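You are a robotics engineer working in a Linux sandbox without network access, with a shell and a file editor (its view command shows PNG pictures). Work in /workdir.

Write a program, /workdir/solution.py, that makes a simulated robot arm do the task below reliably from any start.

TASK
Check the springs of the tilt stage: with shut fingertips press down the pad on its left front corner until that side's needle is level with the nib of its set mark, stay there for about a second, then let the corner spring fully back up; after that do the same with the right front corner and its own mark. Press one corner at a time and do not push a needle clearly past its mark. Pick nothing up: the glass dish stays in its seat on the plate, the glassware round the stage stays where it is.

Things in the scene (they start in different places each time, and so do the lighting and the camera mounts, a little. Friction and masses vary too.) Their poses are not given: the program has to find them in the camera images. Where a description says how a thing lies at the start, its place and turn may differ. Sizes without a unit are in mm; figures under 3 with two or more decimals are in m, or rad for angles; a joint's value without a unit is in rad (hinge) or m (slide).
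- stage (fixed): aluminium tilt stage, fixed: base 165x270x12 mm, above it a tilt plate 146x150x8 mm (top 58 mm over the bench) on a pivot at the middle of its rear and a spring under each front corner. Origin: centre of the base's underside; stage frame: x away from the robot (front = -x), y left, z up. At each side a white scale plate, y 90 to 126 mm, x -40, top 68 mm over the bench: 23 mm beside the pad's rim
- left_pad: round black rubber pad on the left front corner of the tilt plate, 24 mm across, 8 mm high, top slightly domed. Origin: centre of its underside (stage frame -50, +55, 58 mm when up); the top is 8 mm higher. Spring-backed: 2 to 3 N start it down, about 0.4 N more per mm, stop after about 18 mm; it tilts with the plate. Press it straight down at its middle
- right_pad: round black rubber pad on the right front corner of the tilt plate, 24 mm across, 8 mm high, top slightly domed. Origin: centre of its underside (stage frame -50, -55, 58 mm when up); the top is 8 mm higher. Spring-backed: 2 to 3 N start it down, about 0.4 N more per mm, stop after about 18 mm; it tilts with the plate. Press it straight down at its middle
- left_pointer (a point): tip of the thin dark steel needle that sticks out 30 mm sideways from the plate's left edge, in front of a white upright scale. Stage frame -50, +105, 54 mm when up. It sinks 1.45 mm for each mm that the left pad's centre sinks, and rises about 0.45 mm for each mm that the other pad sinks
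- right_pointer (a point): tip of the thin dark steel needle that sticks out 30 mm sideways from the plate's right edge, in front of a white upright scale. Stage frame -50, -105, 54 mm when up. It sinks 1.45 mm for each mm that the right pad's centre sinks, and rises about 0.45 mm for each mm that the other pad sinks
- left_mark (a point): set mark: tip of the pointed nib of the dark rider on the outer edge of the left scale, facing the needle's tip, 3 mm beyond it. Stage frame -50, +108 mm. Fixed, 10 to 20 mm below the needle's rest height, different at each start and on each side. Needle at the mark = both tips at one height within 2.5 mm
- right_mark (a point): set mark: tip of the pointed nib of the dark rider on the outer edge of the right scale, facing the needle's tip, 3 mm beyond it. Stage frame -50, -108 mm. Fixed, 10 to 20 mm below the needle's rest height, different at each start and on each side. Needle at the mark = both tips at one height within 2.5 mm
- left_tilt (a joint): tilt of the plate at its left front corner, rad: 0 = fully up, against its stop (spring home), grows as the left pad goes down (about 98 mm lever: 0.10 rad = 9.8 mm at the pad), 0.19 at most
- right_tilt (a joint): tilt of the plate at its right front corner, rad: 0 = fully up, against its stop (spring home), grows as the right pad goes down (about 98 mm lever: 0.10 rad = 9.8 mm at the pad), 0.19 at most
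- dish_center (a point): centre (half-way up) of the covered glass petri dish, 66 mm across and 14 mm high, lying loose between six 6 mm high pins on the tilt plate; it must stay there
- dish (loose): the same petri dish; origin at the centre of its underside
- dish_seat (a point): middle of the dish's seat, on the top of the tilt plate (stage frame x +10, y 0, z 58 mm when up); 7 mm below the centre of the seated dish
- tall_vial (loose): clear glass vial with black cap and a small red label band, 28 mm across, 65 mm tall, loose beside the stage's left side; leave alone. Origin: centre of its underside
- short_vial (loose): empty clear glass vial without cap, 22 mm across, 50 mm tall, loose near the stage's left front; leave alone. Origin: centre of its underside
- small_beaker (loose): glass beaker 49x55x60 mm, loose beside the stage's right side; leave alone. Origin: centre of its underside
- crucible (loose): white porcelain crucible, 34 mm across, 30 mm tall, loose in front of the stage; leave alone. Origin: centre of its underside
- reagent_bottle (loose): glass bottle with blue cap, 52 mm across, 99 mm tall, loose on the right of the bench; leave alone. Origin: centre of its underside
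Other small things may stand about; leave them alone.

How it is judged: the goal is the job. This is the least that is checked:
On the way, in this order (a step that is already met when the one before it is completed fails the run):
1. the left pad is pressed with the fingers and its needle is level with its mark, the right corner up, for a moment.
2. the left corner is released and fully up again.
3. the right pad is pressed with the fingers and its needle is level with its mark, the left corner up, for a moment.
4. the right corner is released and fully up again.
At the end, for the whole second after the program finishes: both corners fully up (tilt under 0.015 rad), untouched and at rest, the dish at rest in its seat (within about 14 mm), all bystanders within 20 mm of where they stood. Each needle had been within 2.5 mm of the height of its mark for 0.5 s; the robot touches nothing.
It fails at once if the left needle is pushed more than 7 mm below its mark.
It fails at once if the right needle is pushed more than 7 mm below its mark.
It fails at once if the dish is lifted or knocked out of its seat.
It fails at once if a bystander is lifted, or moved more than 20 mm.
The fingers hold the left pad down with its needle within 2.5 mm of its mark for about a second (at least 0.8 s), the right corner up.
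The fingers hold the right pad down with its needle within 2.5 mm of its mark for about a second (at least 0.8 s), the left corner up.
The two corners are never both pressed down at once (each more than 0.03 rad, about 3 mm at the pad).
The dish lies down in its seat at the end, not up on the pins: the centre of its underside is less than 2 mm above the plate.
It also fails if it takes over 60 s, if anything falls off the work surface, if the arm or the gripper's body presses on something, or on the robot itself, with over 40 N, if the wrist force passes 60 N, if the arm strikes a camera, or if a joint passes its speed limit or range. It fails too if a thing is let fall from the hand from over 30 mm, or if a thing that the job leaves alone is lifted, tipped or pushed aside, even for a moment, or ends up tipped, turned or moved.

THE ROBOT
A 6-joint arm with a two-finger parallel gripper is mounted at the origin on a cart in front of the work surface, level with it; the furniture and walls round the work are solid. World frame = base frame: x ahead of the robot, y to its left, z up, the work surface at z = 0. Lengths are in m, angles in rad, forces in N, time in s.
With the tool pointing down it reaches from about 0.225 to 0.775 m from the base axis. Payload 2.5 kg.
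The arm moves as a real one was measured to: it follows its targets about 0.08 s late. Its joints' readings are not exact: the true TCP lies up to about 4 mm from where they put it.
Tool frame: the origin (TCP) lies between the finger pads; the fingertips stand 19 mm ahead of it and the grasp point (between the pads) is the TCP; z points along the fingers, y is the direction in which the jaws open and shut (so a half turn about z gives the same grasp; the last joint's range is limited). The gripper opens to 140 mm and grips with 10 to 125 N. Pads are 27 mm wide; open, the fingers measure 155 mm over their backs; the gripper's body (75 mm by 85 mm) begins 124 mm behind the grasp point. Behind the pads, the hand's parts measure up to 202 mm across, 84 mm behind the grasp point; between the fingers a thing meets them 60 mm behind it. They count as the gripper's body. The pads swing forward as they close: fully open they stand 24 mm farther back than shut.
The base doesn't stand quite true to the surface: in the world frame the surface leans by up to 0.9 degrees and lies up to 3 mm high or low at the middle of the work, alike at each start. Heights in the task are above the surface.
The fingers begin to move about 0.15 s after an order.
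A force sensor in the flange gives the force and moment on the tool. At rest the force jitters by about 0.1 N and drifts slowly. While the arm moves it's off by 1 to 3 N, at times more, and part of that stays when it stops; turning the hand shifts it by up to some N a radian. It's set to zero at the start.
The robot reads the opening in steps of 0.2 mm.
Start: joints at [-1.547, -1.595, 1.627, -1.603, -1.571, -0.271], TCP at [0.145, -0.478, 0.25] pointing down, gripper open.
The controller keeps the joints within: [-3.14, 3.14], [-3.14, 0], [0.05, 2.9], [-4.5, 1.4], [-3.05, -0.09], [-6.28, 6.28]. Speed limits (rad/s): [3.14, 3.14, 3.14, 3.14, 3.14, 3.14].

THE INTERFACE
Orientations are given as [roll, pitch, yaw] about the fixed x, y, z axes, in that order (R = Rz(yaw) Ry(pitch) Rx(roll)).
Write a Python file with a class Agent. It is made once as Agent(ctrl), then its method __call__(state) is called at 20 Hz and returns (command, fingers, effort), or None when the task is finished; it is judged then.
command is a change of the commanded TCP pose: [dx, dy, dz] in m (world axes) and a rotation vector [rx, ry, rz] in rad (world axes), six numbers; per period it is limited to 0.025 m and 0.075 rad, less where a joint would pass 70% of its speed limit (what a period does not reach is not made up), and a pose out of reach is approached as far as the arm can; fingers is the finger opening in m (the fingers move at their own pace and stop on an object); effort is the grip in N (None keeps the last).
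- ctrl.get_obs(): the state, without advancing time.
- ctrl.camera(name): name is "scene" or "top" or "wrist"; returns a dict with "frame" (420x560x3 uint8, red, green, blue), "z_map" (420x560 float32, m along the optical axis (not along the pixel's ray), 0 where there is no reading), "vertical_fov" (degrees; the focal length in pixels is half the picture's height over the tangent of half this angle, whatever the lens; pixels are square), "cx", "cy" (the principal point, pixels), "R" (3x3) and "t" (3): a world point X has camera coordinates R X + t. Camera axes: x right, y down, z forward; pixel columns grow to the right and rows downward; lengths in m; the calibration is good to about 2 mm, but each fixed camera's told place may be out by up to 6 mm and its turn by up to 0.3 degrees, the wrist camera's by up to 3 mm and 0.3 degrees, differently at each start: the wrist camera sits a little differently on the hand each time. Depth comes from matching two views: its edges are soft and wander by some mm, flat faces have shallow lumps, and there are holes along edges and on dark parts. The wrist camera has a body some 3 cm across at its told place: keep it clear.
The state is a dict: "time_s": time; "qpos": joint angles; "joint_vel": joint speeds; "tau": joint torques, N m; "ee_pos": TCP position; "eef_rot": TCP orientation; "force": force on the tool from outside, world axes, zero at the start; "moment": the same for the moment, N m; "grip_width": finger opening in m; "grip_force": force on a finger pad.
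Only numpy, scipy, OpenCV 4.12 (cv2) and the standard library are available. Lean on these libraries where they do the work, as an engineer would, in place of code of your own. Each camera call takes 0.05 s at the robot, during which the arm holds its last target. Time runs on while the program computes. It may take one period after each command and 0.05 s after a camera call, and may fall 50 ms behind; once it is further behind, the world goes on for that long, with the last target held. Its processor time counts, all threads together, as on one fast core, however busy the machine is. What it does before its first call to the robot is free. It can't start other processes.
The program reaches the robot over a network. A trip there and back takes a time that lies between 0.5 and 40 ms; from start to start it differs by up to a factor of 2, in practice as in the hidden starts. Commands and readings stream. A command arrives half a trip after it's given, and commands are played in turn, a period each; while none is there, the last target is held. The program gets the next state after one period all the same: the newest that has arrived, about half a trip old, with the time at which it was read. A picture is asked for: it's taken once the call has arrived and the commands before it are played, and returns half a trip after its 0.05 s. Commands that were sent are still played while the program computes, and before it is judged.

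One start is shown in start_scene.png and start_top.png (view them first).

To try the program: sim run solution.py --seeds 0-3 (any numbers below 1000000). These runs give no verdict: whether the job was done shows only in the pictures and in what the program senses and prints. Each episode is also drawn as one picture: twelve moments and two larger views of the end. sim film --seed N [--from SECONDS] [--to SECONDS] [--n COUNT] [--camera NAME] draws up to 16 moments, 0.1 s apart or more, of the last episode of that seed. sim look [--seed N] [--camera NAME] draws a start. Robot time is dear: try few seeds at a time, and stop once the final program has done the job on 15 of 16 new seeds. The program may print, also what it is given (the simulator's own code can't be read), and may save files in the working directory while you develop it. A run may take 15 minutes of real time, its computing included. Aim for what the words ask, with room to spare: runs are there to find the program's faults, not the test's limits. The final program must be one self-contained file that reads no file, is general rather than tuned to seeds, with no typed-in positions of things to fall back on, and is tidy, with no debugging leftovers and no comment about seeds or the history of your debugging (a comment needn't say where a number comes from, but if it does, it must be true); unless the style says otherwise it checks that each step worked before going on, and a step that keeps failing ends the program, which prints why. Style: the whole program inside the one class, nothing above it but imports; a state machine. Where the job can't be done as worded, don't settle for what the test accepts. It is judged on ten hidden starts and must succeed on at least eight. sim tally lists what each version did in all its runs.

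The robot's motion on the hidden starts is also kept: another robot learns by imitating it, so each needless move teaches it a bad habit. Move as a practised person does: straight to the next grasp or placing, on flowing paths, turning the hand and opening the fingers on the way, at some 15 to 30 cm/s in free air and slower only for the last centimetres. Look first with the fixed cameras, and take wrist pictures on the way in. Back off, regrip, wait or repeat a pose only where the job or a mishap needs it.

View /workdir/start_scene.png

View /workdir/start_top.png

```bash
cd /workdir; ls -la; sim --help; sim run --help; sim look --help; sim film --help; python3 -c "import matplotlib"; nproc
```

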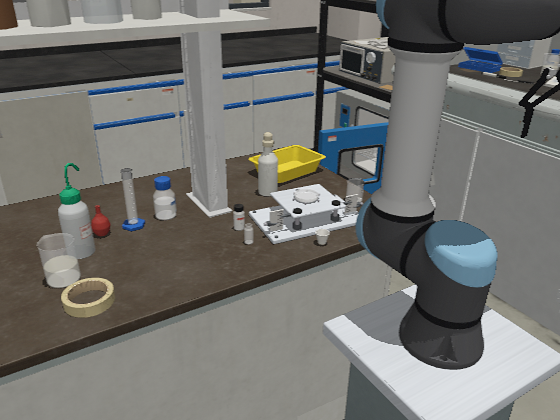

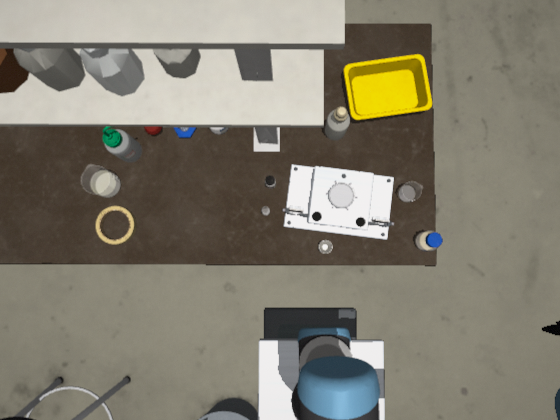

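```text
total 580
drwxr-xr-x  3 agent agent   4096 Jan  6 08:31 .
drwxr-xr-x 23 root  root    4096 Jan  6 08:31 ..
drwxr-xr-x  2 agent agent   4096 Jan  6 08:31 pics
-rw-r--r--  1 agent agent 298846 Jan  1  1970 start_scene.png
-rw-r--r--  1 agent agent 280267 Jan  1  1970 start_top.png
usage: sim [-h] {run,look,film,tally} ...

positional arguments:
  {run,look,film,tally}

options:
  -h, --help            show this help message and exit
usage: sim run [-h] [--seeds SEEDS] [--film] program

positional arguments:
  program

options:
  -h, --help     show this help message and exit
  --seeds SEEDS
  --film
usage: sim look [-h] [--seed SEED] [--camera CAMERA]

options:
  -h, --help       show this help message and exit
  --seed SEED
  --camera CAMERA
usage: sim film [-h] [--seed SEED] [--from START] [--to STOP] [--n N]
                [--camera CAMERA]

options:
  -h, --help       show this help message and exit
  --seed SEED
  --from START
  --to STOP
  --n N
  --camera CAMERA
4
Traceback (most recent call last):
  File "<string>", line 1, in <module>
    import matplotlib
ModuleNotFoundError: No module named 'matplotlib'
```

```bash
cd /workdir; mkdir -p d; cat > cap.py <<'E'
import numpy as np, pickle, time, os
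class Agent:
    def __init__(s, ctrl):
        s.c=ctrl
    def __call__(s, st):
        d={n:s.c.camera(n) for n in ("scene","top","wrist")}
        d['st']=st
        n=len(os.listdir('d'))
        pickle.dump(d,open(f'd/start{n}.pkl','wb'))
        print(n,st)
        for n in ("scene","top","wrist"): print(n,{k:v for k,v in d[n].items() if k not in('frame','z_map')}, -d[n]['R'].T@d[n]['t'])
        return None
E
sim run cap.py --seeds 0-3; ls pics d; sim look --seed 0 --camera wrist
```

```text
seed 0: ran (1.52 s)
  peaks (forces smoothed over 0.04 s; joint_speed as a share of its limit): {'wrist_N': 0.03, 'joint_speed': 0.0}
  printed:
    2 {'time_s': 0.0, 'qpos': array([-1.547304, -1.5945  ,  1.6272  , -1.6035  , -1.5708  , -0.271308]), 'joint_vel': array([ 7.46365731e-04, -8.19142935e-04, -2.74234794e-03, -5.57076109e-04,
           -2.51911238e-03, -3.16526780e-05]), 'tau': array([ 4.05200101e-01, -2.27376697e+01, -2.36933434e+01, -2.69250652e+00,
            2.79086691e-02,  2.12241667e-02]), 'ee_pos': array([ 0.14527748, -0.47843794,  0.25019886]), 'eef_rot': array([ 3.14158813e+00, -2.55445470e-06, -1.27599600e+00]), 'force': array([0., 0., 0.]), 'moment': array([-4.76335004e-05, -6.70218568e-04,  4.05422182e-04]), 'grip_force': 0.0, 'grip_width': 0.14007}
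    scene {'vertical_fov': 45.685075869626516, 'cx': 278.9241485758899, 'cy': 207.51159937918374, 'R': array([[-0.53677408, -0.84358797, -0.01526211],
           [-0.38649228,  0.26192362, -0.8843188 ],
           [ 0.7499982 , -0.46878072, -0.46663405]]), 't': array([0.29458049, 0.22258028, 0.91357998])} [-0.44103461  0.6184742   0.62763537]
    top {'vertical_fov': 43.14911173673298, 'cx': 287.2261350259517, 'cy': 207.97479416364087, 'R': array([[ 0.00271787, -0.99997996,  0.00571836],
           [-0.99652897, -0.00318419, -0.08318574],
           [ 0.08320228, -0.00547242, -0.99651765]]), 't': array([0.0867071 , 0.49766525, 1.34547855])} [0.38375529 0.09565305 1.38169596]
    wrist {'vertical_fov': 62.84432417392396, 'cx': 278.37585354554335, 'cy': 208.45682605301607, 'R': array([[-9.57363243e-01, -2.88886281e-01, -5.80460595e-04],
           [-2.81805493e-01,  9.33451731e-01,  2.21931365e-01],
           [-6.35710946e-02,  2.12632508e-01, -9.75062117e-01]]), 't': array([-0.02214975,  0.45829089,  0.57175944])} [ 0.14429091 -0.55576582  0.45577899]
seed 1: ran (1.5 s)
  peaks (forces smoothed over 0.04 s; joint_speed as a share of its limit): {'wrist_N': 0.03, 'joint_speed': 0.0}
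  printed:
    1 {'time_s': 0.0, 'qpos': array([-1.547304, -1.5945  ,  1.6272  , -1.6035  , -1.5708  , -0.271296]), 'joint_vel': array([-0.00076653,  0.00024734, -0.00241967,  0.0002624 ,  0.0016908 ,
            0.00187727]), 'tau': array([  0.41669995, -22.80720922, -23.66709675,  -2.68463109,
             0.08650935,   0.04939566]), 'ee_pos': array([ 0.14527748, -0.47843794,  0.25019886]), 'eef_rot': array([ 3.14158813e+00, -2.55450898e-06, -1.27600800e+00]), 'force': array([0., 0., 0.]), 'moment': array([0.00776821, 0.00517851, 0.00292715]), 'grip_force': 0.0, 'grip_width': 0.14007}
    scene {'vertical_fov': 45.685075869626516, 'cx': 278.9241485758899, 'cy': 207.51159937918374, 'R': array([[-0.50709463, -0.8618772 ,  0.00476782],
           [-0.40369053,  0.23262084, -0.88482852],
           [ 0.76150443, -0.45061651, -0.46589244]]), 't': array([0.33047002, 0.23780908, 0.90401467])} [-0.42483033  0.63686916  0.63001823]
    top {'vertical_fov': 43.14911173673298, 'cx': 287.2261350259517, 'cy': 207.97479416364087, 'R': array([[-0.0191766 , -0.99977151,  0.00944428],
           [-0.99809484,  0.01858869, -0.0588315 ],
           [ 0.0586425 , -0.01055448, -0.99822325]]), 't': array([0.07927165, 0.46218955, 1.35322011])} [0.38347295 0.08494457 1.37725842]
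    wrist {'vertical_fov': 62.84432417392396, 'cx': 278.37585354554335, 'cy': 208.45682605301607, 'R': array([[-9.57363189e-01, -2.88886462e-01, -5.80524053e-04],
           [-2.81805683e-01,  9.33451669e-01,  2.21931382e-01],
           [-6.35710808e-02,  2.12632531e-01, -9.75062113e-01]]), 't': array([-0.02215198,  0.45829097,  0.57175815])} [ 0.14428879 -0.55576626  0.4557777 ]
seed 2: ran (1.49 s)
  peaks (forces smoothed over 0.04 s; joint_speed as a share of its limit): {'wrist_N': 0.03, 'joint_speed': 0.0}
  printed:
    3 {'time_s': 0.0, 'qpos': array([-1.547292, -1.5945  ,  1.6272  , -1.6035  , -1.5708  , -0.271296]), 'joint_vel': array([-0.00103935, -0.00111859,  0.00083978,  0.00114281,  0.00063072,
           -0.00164033]), 'tau': array([  0.40539061, -22.85395447, -23.69541581,  -2.6935637 ,
             0.03272057,  -0.03818771]), 'ee_pos': array([ 0.14528322, -0.47843619,  0.25019886]), 'eef_rot': array([ 3.14158813e+00, -2.55450898e-06, -1.27599600e+00]), 'force': array([0., 0., 0.]), 'moment': array([-0.00011925,  0.00112855,  0.00085103]), 'grip_force': 0.0, 'grip_width': 0.14007}
    scene {'vertical_fov': 45.685075869626516, 'cx': 278.9241485758899, 'cy': 207.51159937918374, 'R': array([[-0.51469363, -0.85730302,  0.01104527],
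           [-0.40860159,  0.23394325, -0.8822218 ],
           [ 0.75374744, -0.45858705, -0.47070448]]), 't': array([0.29362384, 0.23465513, 0.91886628])} [-0.44558633  0.6182088   0.63628918]
    top {'vertical_fov': 43.14911173673298, 'cx': 287.2261350259517, 'cy': 207.97479416364087, 'R': array([[-0.02939092, -0.99956725, -0.00121683],
           [-0.99635115,  0.0293939 , -0.08012724],
           [ 0.08012834, -0.00114262, -0.9967839 ]]), 't': array([0.09009218, 0.47918146, 1.37224324])} [0.37012532 0.07753614 1.40633509]
    wrist {'vertical_fov': 62.84432417392396, 'cx': 278.37585354554335, 'cy': 208.45682605301607, 'R': array([[-9.57363266e-01, -2.88886204e-01, -5.80477012e-04],
           [-2.81805428e-01,  9.33451773e-01,  2.21931271e-01],
           [-6.35710351e-02,  2.12632428e-01, -9.75062139e-01]]), 't': array([-0.02215432,  0.45829387,  0.57175736])} [ 0.14428717 -0.55576946  0.45577636]
seed 3: ran (1.5 s)
  peaks (forces smoothed over 0.04 s; joint_speed as a share of its limit): {'wrist_N': 0.03, 'joint_speed': 0.0}
  printed:
    0 {'time_s': 0.0, 'qpos': array([-1.547292, -1.5945  ,  1.6272  , -1.6035  , -1.570788, -0.271296]), 'joint_vel': array([-0.00139964,  0.00095478, -0.00031204,  0.0015783 , -0.00112711,
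           -0.00112657]), 'tau': array([ 3.61005865e-01, -2.29324911e+01, -2.37073629e+01, -2.63406873e+00,
            5.77450844e-02, -7.59293617e-03]), 'ee_pos': array([ 0.14528712, -0.4784361 ,  0.25019886]), 'eef_rot': array([-3.14158562e+00, -5.77027209e-06, -1.27599600e+00]), 'force': array([0., 0., 0.]), 'moment': array([-0.00611548,  0.00095785,  0.00466199]), 'grip_force': 0.0, 'grip_width': 0.14007}
    scene {'vertical_fov': 45.685075869626516, 'cx': 278.9241485758899, 'cy': 207.51159937918374, 'R': array([[-0.49639769, -0.86750609,  0.03197691],
           [-0.41772538,  0.20641265, -0.88481599],
           [ 0.76098282, -0.45257818, -0.46484207]]), 't': array([0.30954743, 0.25447999, 0.91452771])} [-0.43597849  0.62990167  0.64038055]
    top {'vertical_fov': 43.14911173673298, 'cx': 287.2261350259517, 'cy': 207.97479416364087, 'R': array([[-1.25073136e-02, -9.99921602e-01,  5.98109637e-04],
           [-9.97721488e-01,  1.24401299e-02, -6.63104422e-02],
           [ 6.62978030e-02, -1.42611233e-03, -9.97798861e-01]]), 't': array([0.08106439, 0.47637516, 1.37253491])} [0.38530759 0.07708925 1.40105393]
    wrist {'vertical_fov': 62.84432417392396, 'cx': 278.37585354554335, 'cy': 208.45682605301607, 'R': array([[-9.57363189e-01, -2.88886462e-01, -5.80524053e-04],
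           [-2.81805683e-01,  9.33451669e-01,  2.21931382e-01],
           [-6.35710808e-02,  2.12632531e-01, -9.75062113e-01]]), 't': array([-0.02215116,  0.45829129,  0.57175874])} [ 0.14428971 -0.55576645  0.4557782 ]
4 run
d:
start0.pkl
start1.pkl
start2.pkl
start3.pkl

pics:
picture: /workdir/pics/look_1.png
```

```bash
cd /workdir; cat > v.py <<'E'
import pickle,cv2,numpy as np
def cloud(c):
    f=210/np.tan(np.radians(c['vertical_fov'])/2)
    v,u=np.mgrid[:420,:560]; z=c['z_map']
    P=np.stack([(u-c['cx'])/f*z,(v-c['cy'])/f*z,z],-1)
    return (P-c['t'])@c['R']
if __name__=='__main__':
  rows=[]
  for i in range(4):
    d=pickle.load(open(f'd/start{i}.pkl','rb'))
    c=d['top'];P=cloud(c)
    sl=(slice(120,280),slice(230,450))
    a=c['frame'][sl][...,::-1]
    h=cv2.applyColorMap(np.clip((P[...,2][sl]+.01)/.1*255,0,255).astype('uint8'),cv2.COLORMAP_TURBO);h[c['z_map'][sl]==0]=0
    s=d['scene']['frame'][130:290,200:420,::-1]
    rows.append(cv2.resize(np.hstack([a,h,s]),None,fx=2.5,fy=2.5,interpolation=cv2.INTER_CUBIC))
  cv2.imwrite('a.png',np.vstack(rows))
E
python3 v.py
```

View /workdir/a.png

View /workdir/pics/look_1.png

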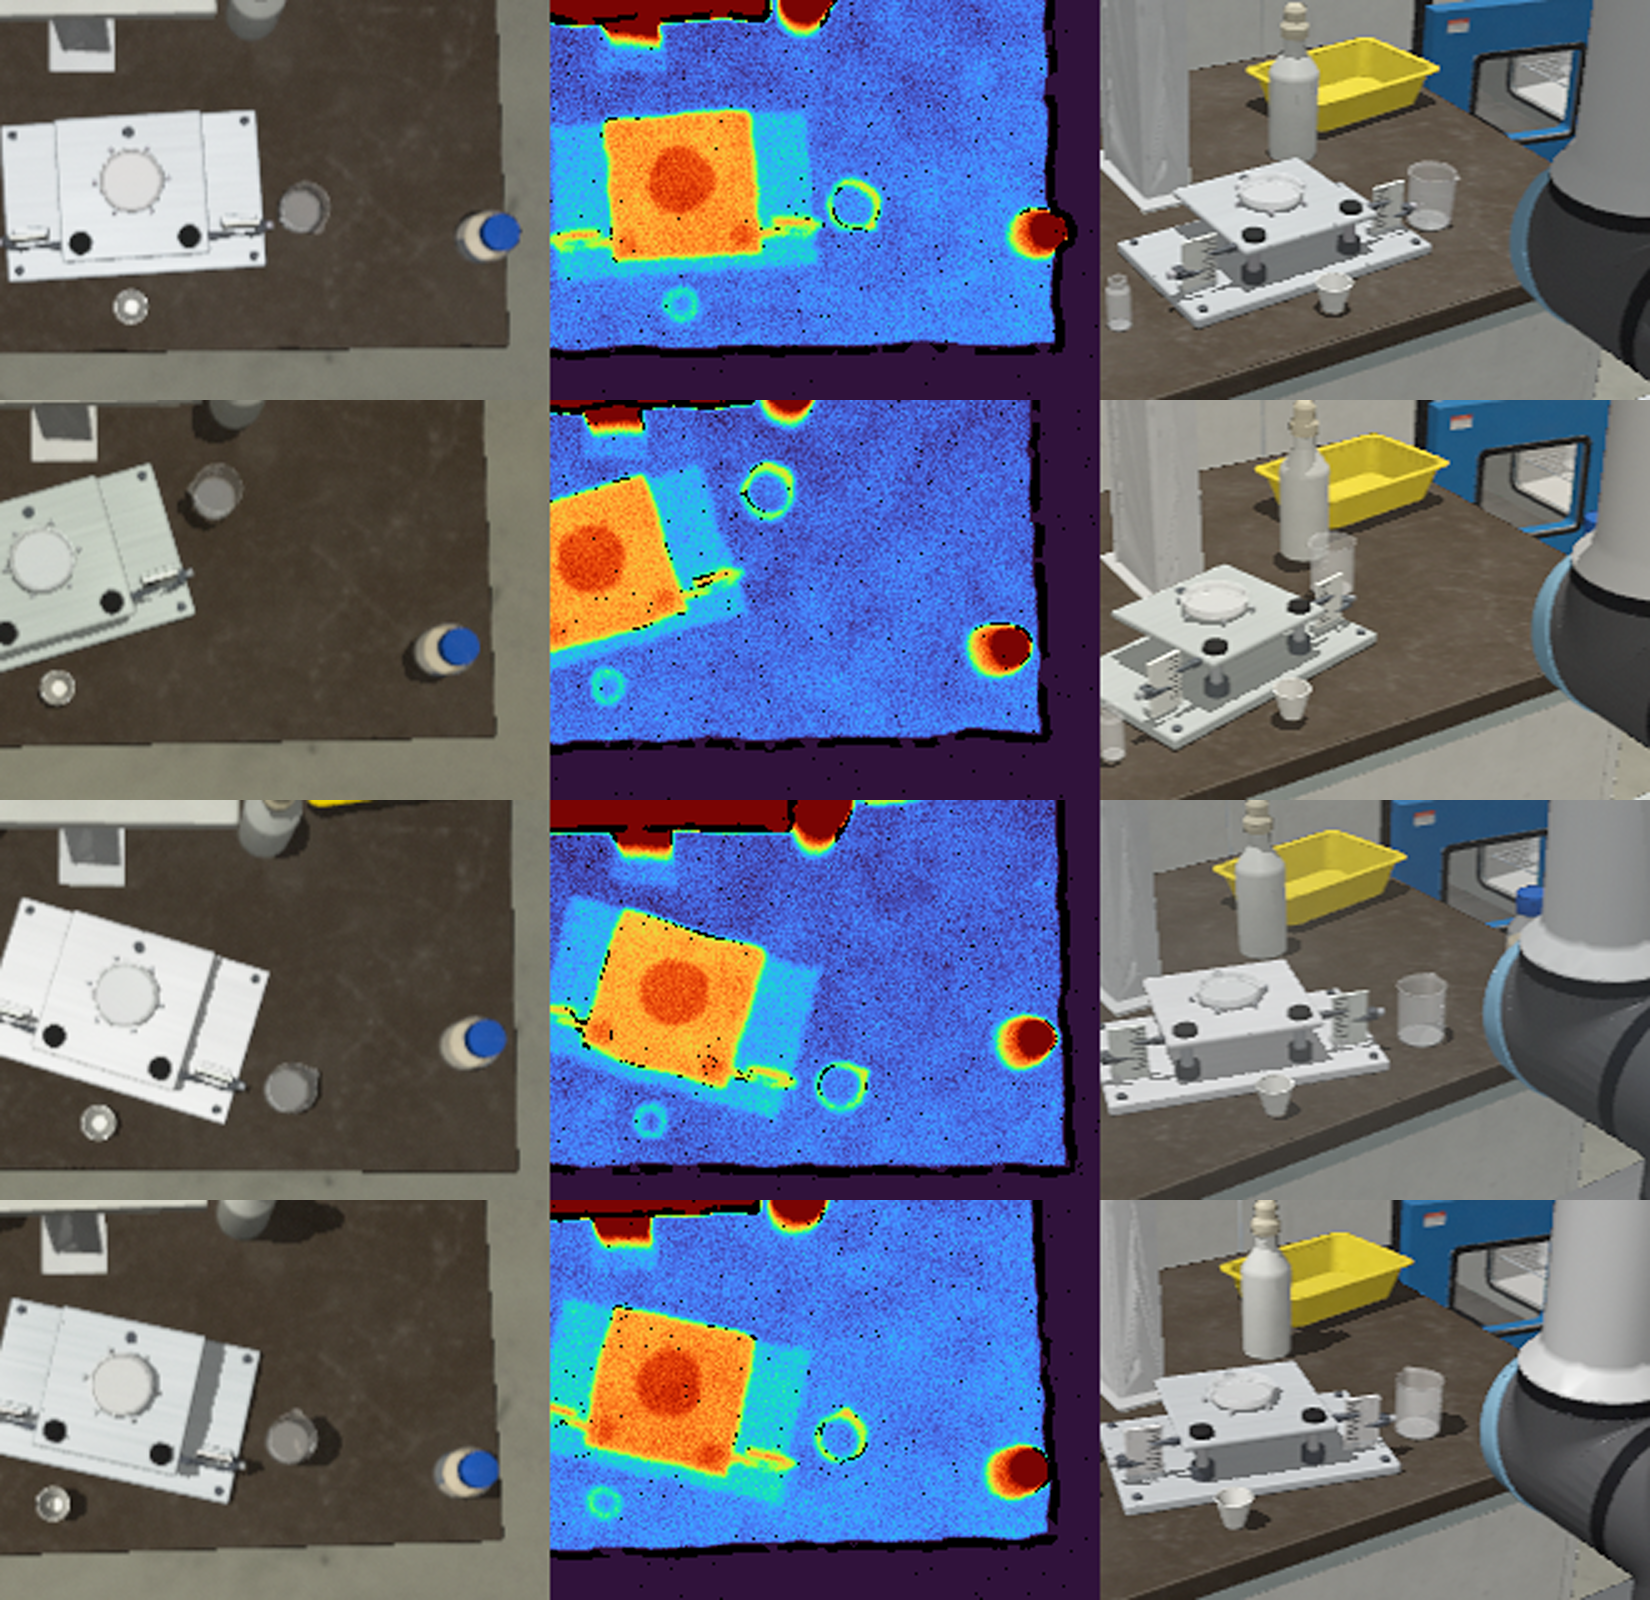

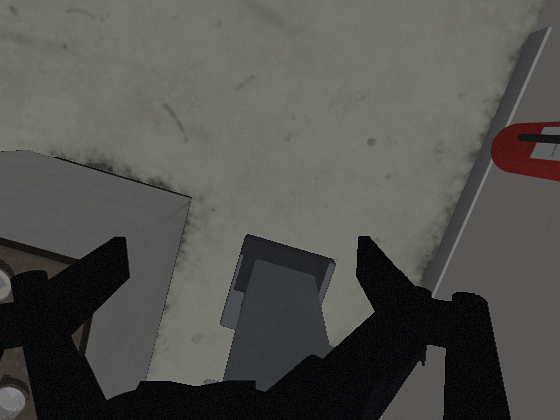

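```bash
cd /workdir; cat > det.py <<'E'
import pickle,cv2,numpy as np
from v import cloud
def pads(c):
    P=cloud(c); g=cv2.cvtColor(c['frame'],cv2.COLOR_RGB2GRAY)
    m=(g<45).astype('uint8')
    n,l,s,ce=cv2.connectedComponentsWithStats(m)
    out=[]
    f=210/np.tan(np.radians(c['vertical_fov'])/2)
    for i in range(1,n):
        if not 40<s[i,4]<120: continue
        ring=cv2.dilate((l==i).astype('uint8'),np.ones((7,7)))>0
        ring&=(l!=i)
        h=np.median(P[ring][:,2]); b=np.median(g[ring])
        d=np.array([(ce[i,0]-c['cx'])/f,(ce[i,1]-c['cy'])/f,1])@c['R'];o=-c['R'].T@c['t']
        p=o+d*(0.065-o[2])/d[2]
        if .04<h<.08 and b>110: out.append(p); print(s[i,4],h,b,np.median(g[l==i]),p)
    return sorted(out,key=lambda p:-p[1])
if __name__=='__main__':
  for i in range(4):
    d=pickle.load(open(f'd/start{i}.pkl','rb'));p=pads(d['top']);print(np.linalg.norm(p[0]-p[1]))
E
python3 det.py
cat v.py det.py | grep -v "^from v" | sed '/^if __name__/,/^import/{/^import/!d}' > lib.txt
cat lib.txt - > ex.py <<'E'
from scipy.spatial.transform import Rotation as Ro
class Agent:
    def __init__(s,c): s.c=c; s.g=None; s.log=[]; s.pics=[]
    def __call__(s,st):
        s.st=st
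        if s.g is None: s.p=st['ee_pos'].copy(); s.r=Ro.from_euler('xyz',st['eef_rot']); s.g=s.run()
        s.log.append((st,s.p.copy()))
        return next(s.g,None)
    def go(s,p,r,T):
        p0,r0=s.p,s.r; w=(r*r0.inv()).as_rotvec(); n=int(T*20)
        for i in range(1,n+1):
            u=i/n;u=u*u*(3-2*u)
            q=p0+(p-p0)*u; rr=Ro.from_rotvec(w*u)*r0
            c=np.r_[q-s.p,(rr*s.r.inv()).as_rotvec()]; s.p,s.r=q,rr
            yield c,0.,40
    def snap(s,tag):
        yield from s.go(s.p,s.r,.3)
        s.pics.append((tag,s.c.camera('wrist'),s.st,s.p.copy())); print(tag,s.st['ee_pos'].round(4),s.p.round(4),s.st['force'].round(2),s.st['qpos'].round(2))
    def run(s):
        top=s.c.camera('top')
        L,R=pads(top); y=(L-R)/np.linalg.norm(L-R); yaw=np.arctan2(-y[0],y[1]); x=np.array([y[1],-y[0],0])
        rot=lambda t: Ro.from_euler('z',yaw)*Ro.from_euler('y',-np.radians(t))*Ro.from_euler('xyz',[np.pi,0,np.pi])
        Z=np.array([0,0,1.])
        yield from s.go((L+R)/2+Z*.09,rot(25),3.5); yield from s.snap('mid25')
        for t in (35,20,0):
          for nm,P in (('L',L),('R',R))[::1 if t!=20 else -1]:
            yield from s.go(P+Z*.04,rot(t),1.2); yield from s.snap(nm+str(t))
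        for dz in (.025,.021,.018,.015,.012):
            yield from s.go(R+Z*dz,rot(0),.5); yield from s.snap('R0_%g'%dz)
        yield from s.go(R+Z*.05,rot(0),.8)
        pickle.dump((s.pics,s.log,top),open('d/ex.pkl','wb'))
E
sim run ex.py --seeds 0
```

```text
49 0.0634992219972798 220.0 35.0 [0.45768963 0.03039757 0.065     ]
49 0.060139198442999295 227.5 36.0 [0.45252013 0.14001119 0.065     ]
0.10973544708671508
51 0.0607919919438729 193.5 34.0 [0.47982423 0.10273738 0.065     ]
51 0.059805889738851745 186.5 33.0 [0.45151421 0.20898009 0.065     ]
0.10994985558943383
47 0.05987638161687636 231.0 37.0 [0.4782222  0.17817653 0.065     ]
48 0.06042753964661147 230.5 37.0 [0.44674251 0.07288585 0.065     ]
0.10989585203986885
85 0.04885359106749264 127.0 33.0 [ 0.82563561 -0.27374785  0.065     ]
48 0.06473581429490177 216.5 32.0 [0.47066292 0.16678083 0.065     ]
49 0.06621400368680494 208.5 31.0 [0.44396522 0.0603261  0.065     ]
0.10975142641973419
seed 0: ran (19.92 s)
  peaks (forces smoothed over 0.04 s; joint_speed as a share of its limit): {'wrist_N': 7.81, 'joint_speed': 0.64}
  printed:
    48 0.06139226531079814 232.0 37.0 [0.47822615 0.17797399 0.065     ]
    49 0.060181967976743536 230.5 37.0 [0.44658356 0.07275583 0.065     ]
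    mid25 [0.4624 0.1254 0.155 ] [0.4624 0.1254 0.155 ] [  3.69 -14.24   2.4 ] [ 0.09 -1.81  2.25 -2.42 -1.73  3.49]
    L35 [0.4782 0.178  0.105 ] [0.4782 0.178  0.105 ] [  3.07 -14.02   4.65] [ 0.3  -1.62  2.36 -2.85 -1.89  3.64]
    R35 [0.4466 0.0727 0.105 ] [0.4466 0.0728 0.105 ] [  3.12 -13.1    3.73] [-0.03 -1.84  2.56 -2.88 -1.72  3.36]
    R20 [0.4466 0.0728 0.105 ] [0.4466 0.0728 0.105 ] [  3.91 -13.82   2.91] [-0.09 -1.81  2.35 -2.45 -1.64  3.33]
    L20 [0.4782 0.178  0.105 ] [0.4782 0.178  0.105 ] [  3.86 -14.52   2.63] [ 0.19 -1.62  2.18 -2.44 -1.73  3.6 ]
    L0 [0.4782 0.178  0.105 ] [0.4782 0.178  0.105 ] [  4.21 -14.    -0.44] [ 0.09 -1.49  1.9  -1.98 -1.57  3.52]
    R0 [0.4466 0.0727 0.105 ] [0.4466 0.0728 0.105 ] [ 4.27e+00 -1.35e+01  1.00e-02] [-0.14 -1.63  2.05 -1.98 -1.57  3.29]
    R0_0.025 [0.4466 0.0728 0.09  ] [0.4466 0.0728 0.09  ] [  3.7  -13.58   0.24] [-0.14 -1.62  2.07 -2.03 -1.57  3.29]
    R0_0.021 [0.4466 0.0728 0.086 ] [0.4466 0.0728 0.086 ] [  3.86 -13.9    0.6 ] [-0.14 -1.61  2.08 -2.04 -1.57  3.29]
    R0_0.018 [0.4464 0.0727 0.0831] [0.4466 0.0728 0.083 ] [  1.62 -14.06   3.56] [-0.14 -1.61  2.09 -2.05 -1.57  3.29]
    R0_0.015 [0.4463 0.0726 0.08  ] [0.4466 0.0728 0.08  ] [  0.11 -14.37   4.64] [-0.14 -1.61  2.09 -2.06 -1.57  3.29]
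    R0_0.012 [0.4463 0.0726 0.0771] [0.4466 0.0728 0.077 ] [ -1.14 -15.72   5.01] [-0.14 -1.6   2.1  -2.06 -1.57  3.29]
seed 0 drawn, picture: /workdir/pics/film_5_0.png
1 run
```

```bash
cd /workdir; cat > v2.py <<'E'
import pickle,cv2,numpy as np
pics,log,top=pickle.load(open('d/ex.pkl','rb'))
ims=[]
for t,c,st,p in pics:
    a=c['frame'][...,::-1].copy(); cv2.putText(a,t,(5,20),0,.7,(0,0,255),2); ims.append(a)
cv2.imwrite('a.png',np.vstack([np.hstack(ims[i:i+3]) for i in range(0,12,3)]))
E
python3 v2.py
```

View /workdir/a.png

View /workdir/pics/film_5_0.png

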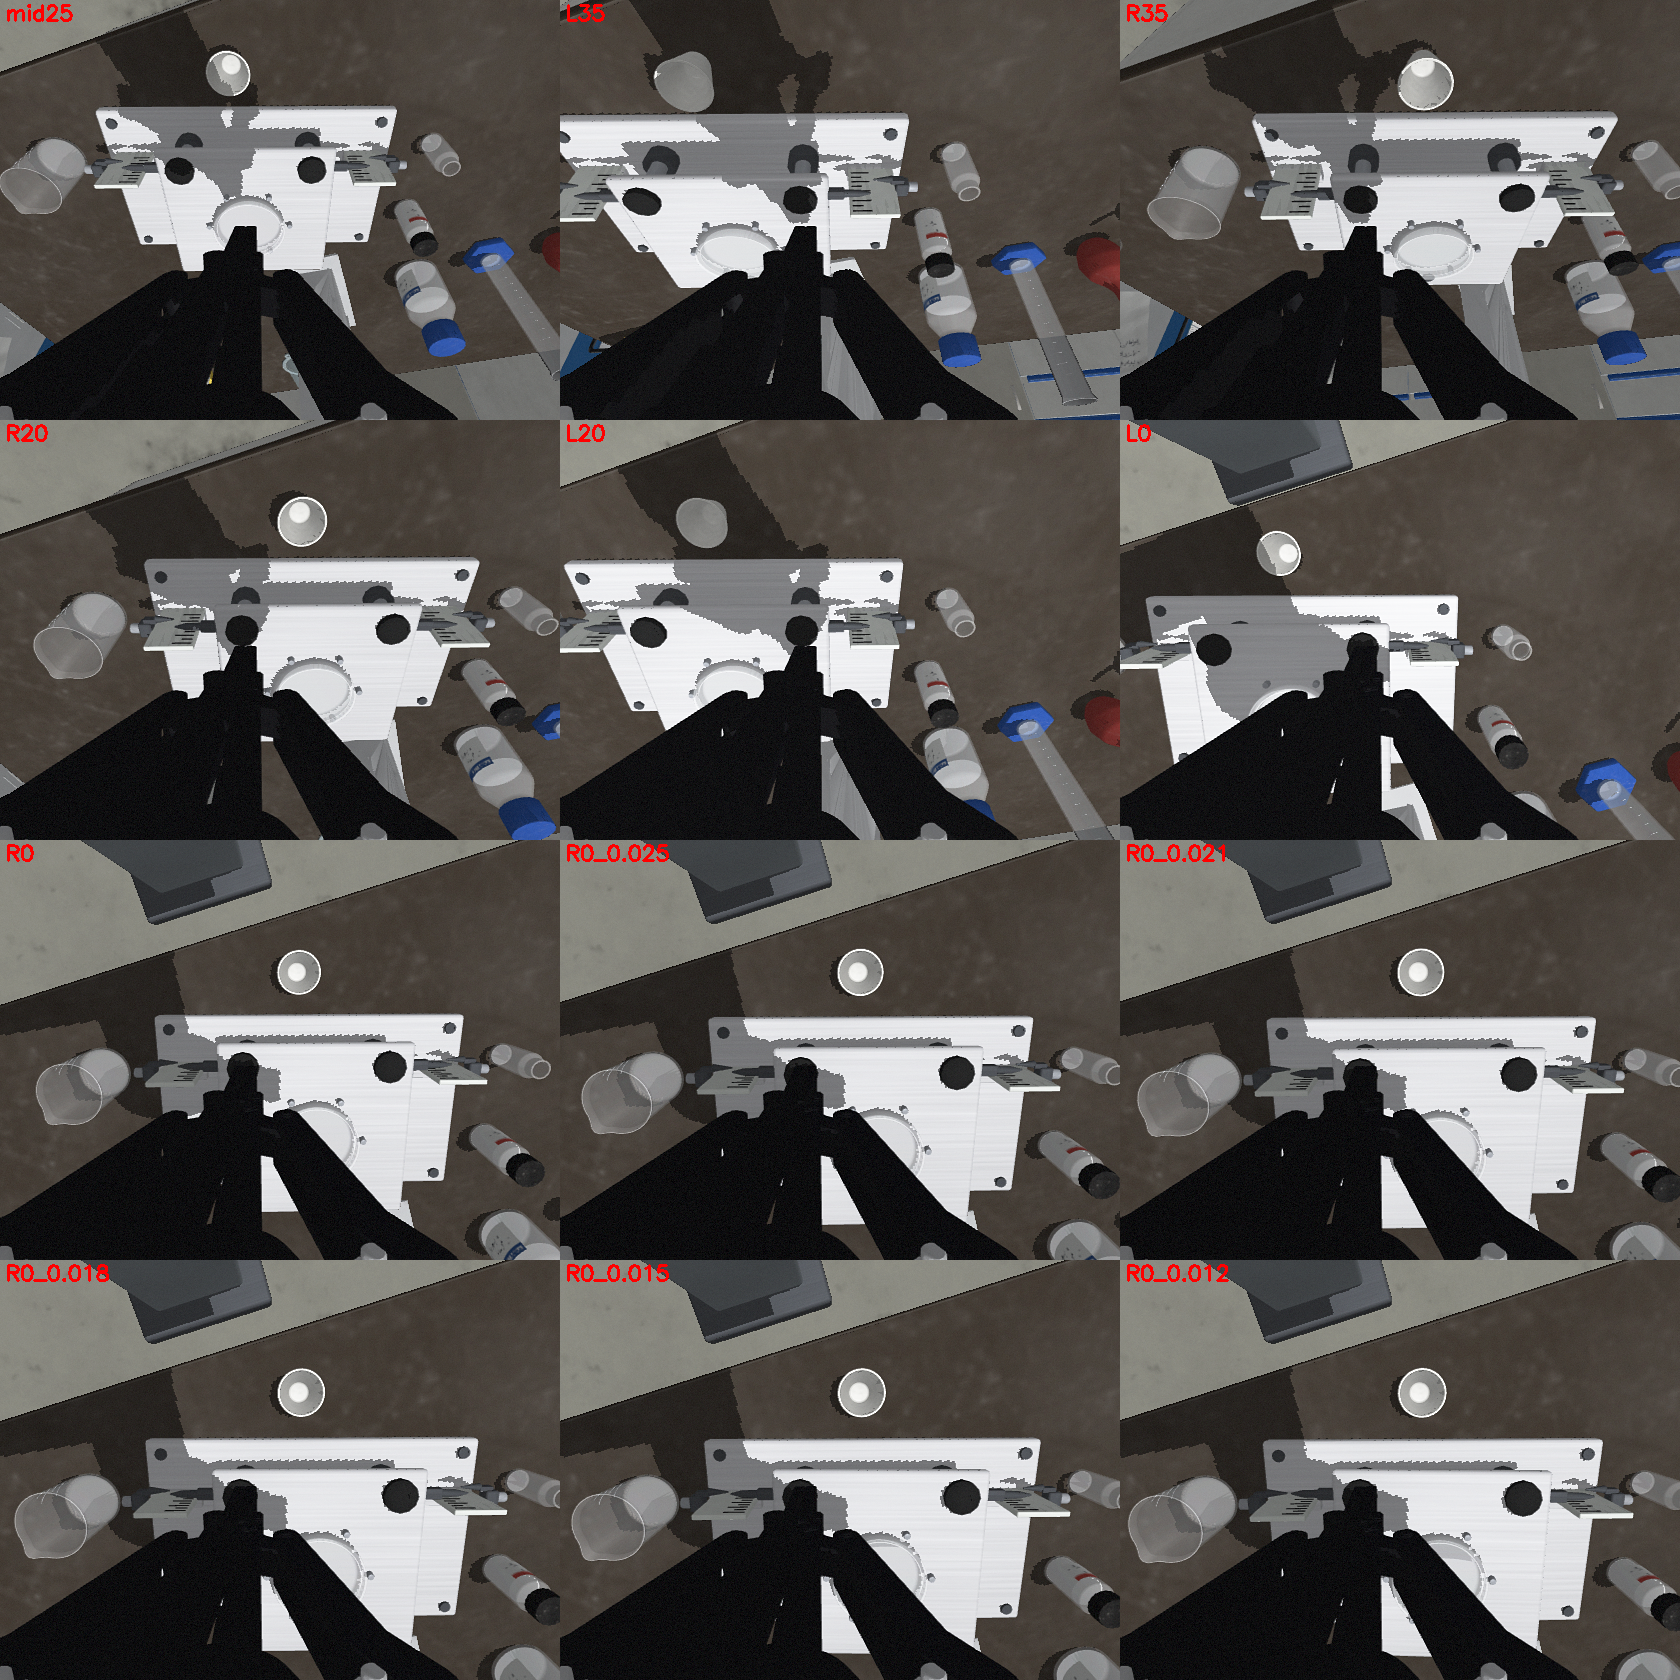

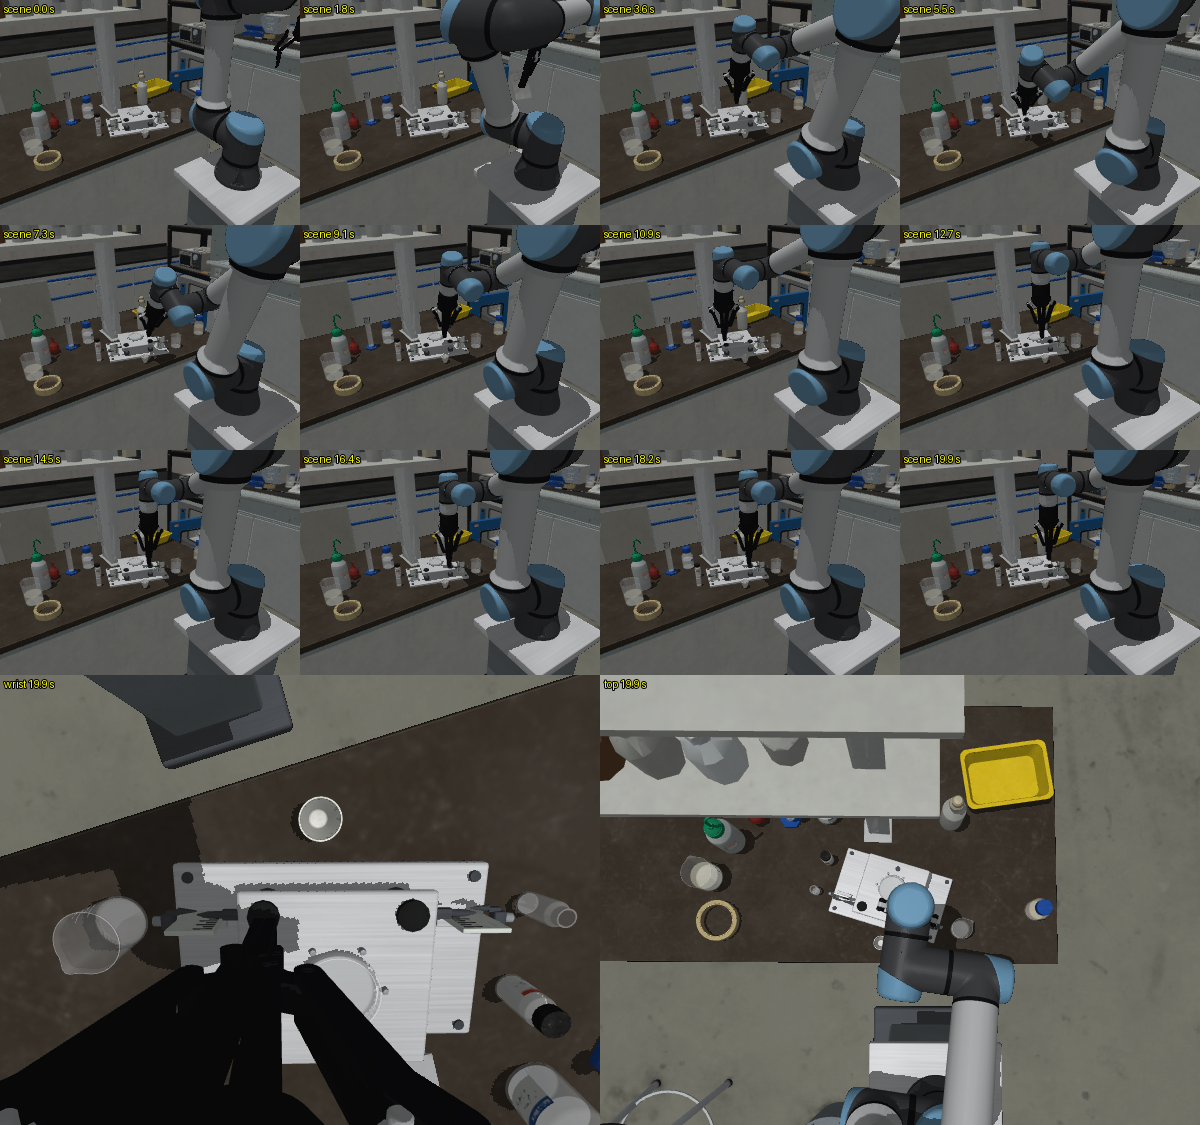

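```bash
cd /workdir; cat > v3.py <<'E'
import pickle,cv2,numpy as np
from det import pads
pics,log,top=pickle.load(open('d/ex.pkl','rb'))
L,R=pads(top); y=(L-R)/np.linalg.norm(L-R); x=np.array([y[1],-y[0],0]);Z=np.array([0,0,1.])
ims=[]
for t,c,st,p in [pics[i] for i in (0,1,2,3,4,5,6,11)]:
    s=-1 if t[0]=='R' else 1
    X=(L+R)/2+s*y*.105-Z*.02
    f=210/np.tan(np.radians(c['vertical_fov'])/2);q=c['R']@X+c['t'];u,v=int(q[0]/q[2]*f+c['cx']),int(q[1]/q[2]*f+c['cy'])
    a=cv2.resize(c['frame'][v-30:v+30,u-55:u+55,::-1][::-1,::-1],None,fx=7,fy=7,interpolation=cv2.INTER_NEAREST); cv2.putText(a,t,(5,20),0,.7,(0,0,255),2); ims.append(a)
cv2.imwrite('a.png',np.vstack([np.hstack(ims[i:i+2]) for i in range(0,8,2)]))
E
python3 v3.py
```

View /workdir/a.png

```text
48 0.06139226531079814 232.0 37.0 [0.47822615 0.17797399 0.065     ]
49 0.060181967976743536 230.5 37.0 [0.44658356 0.07275583 0.065     ]
```

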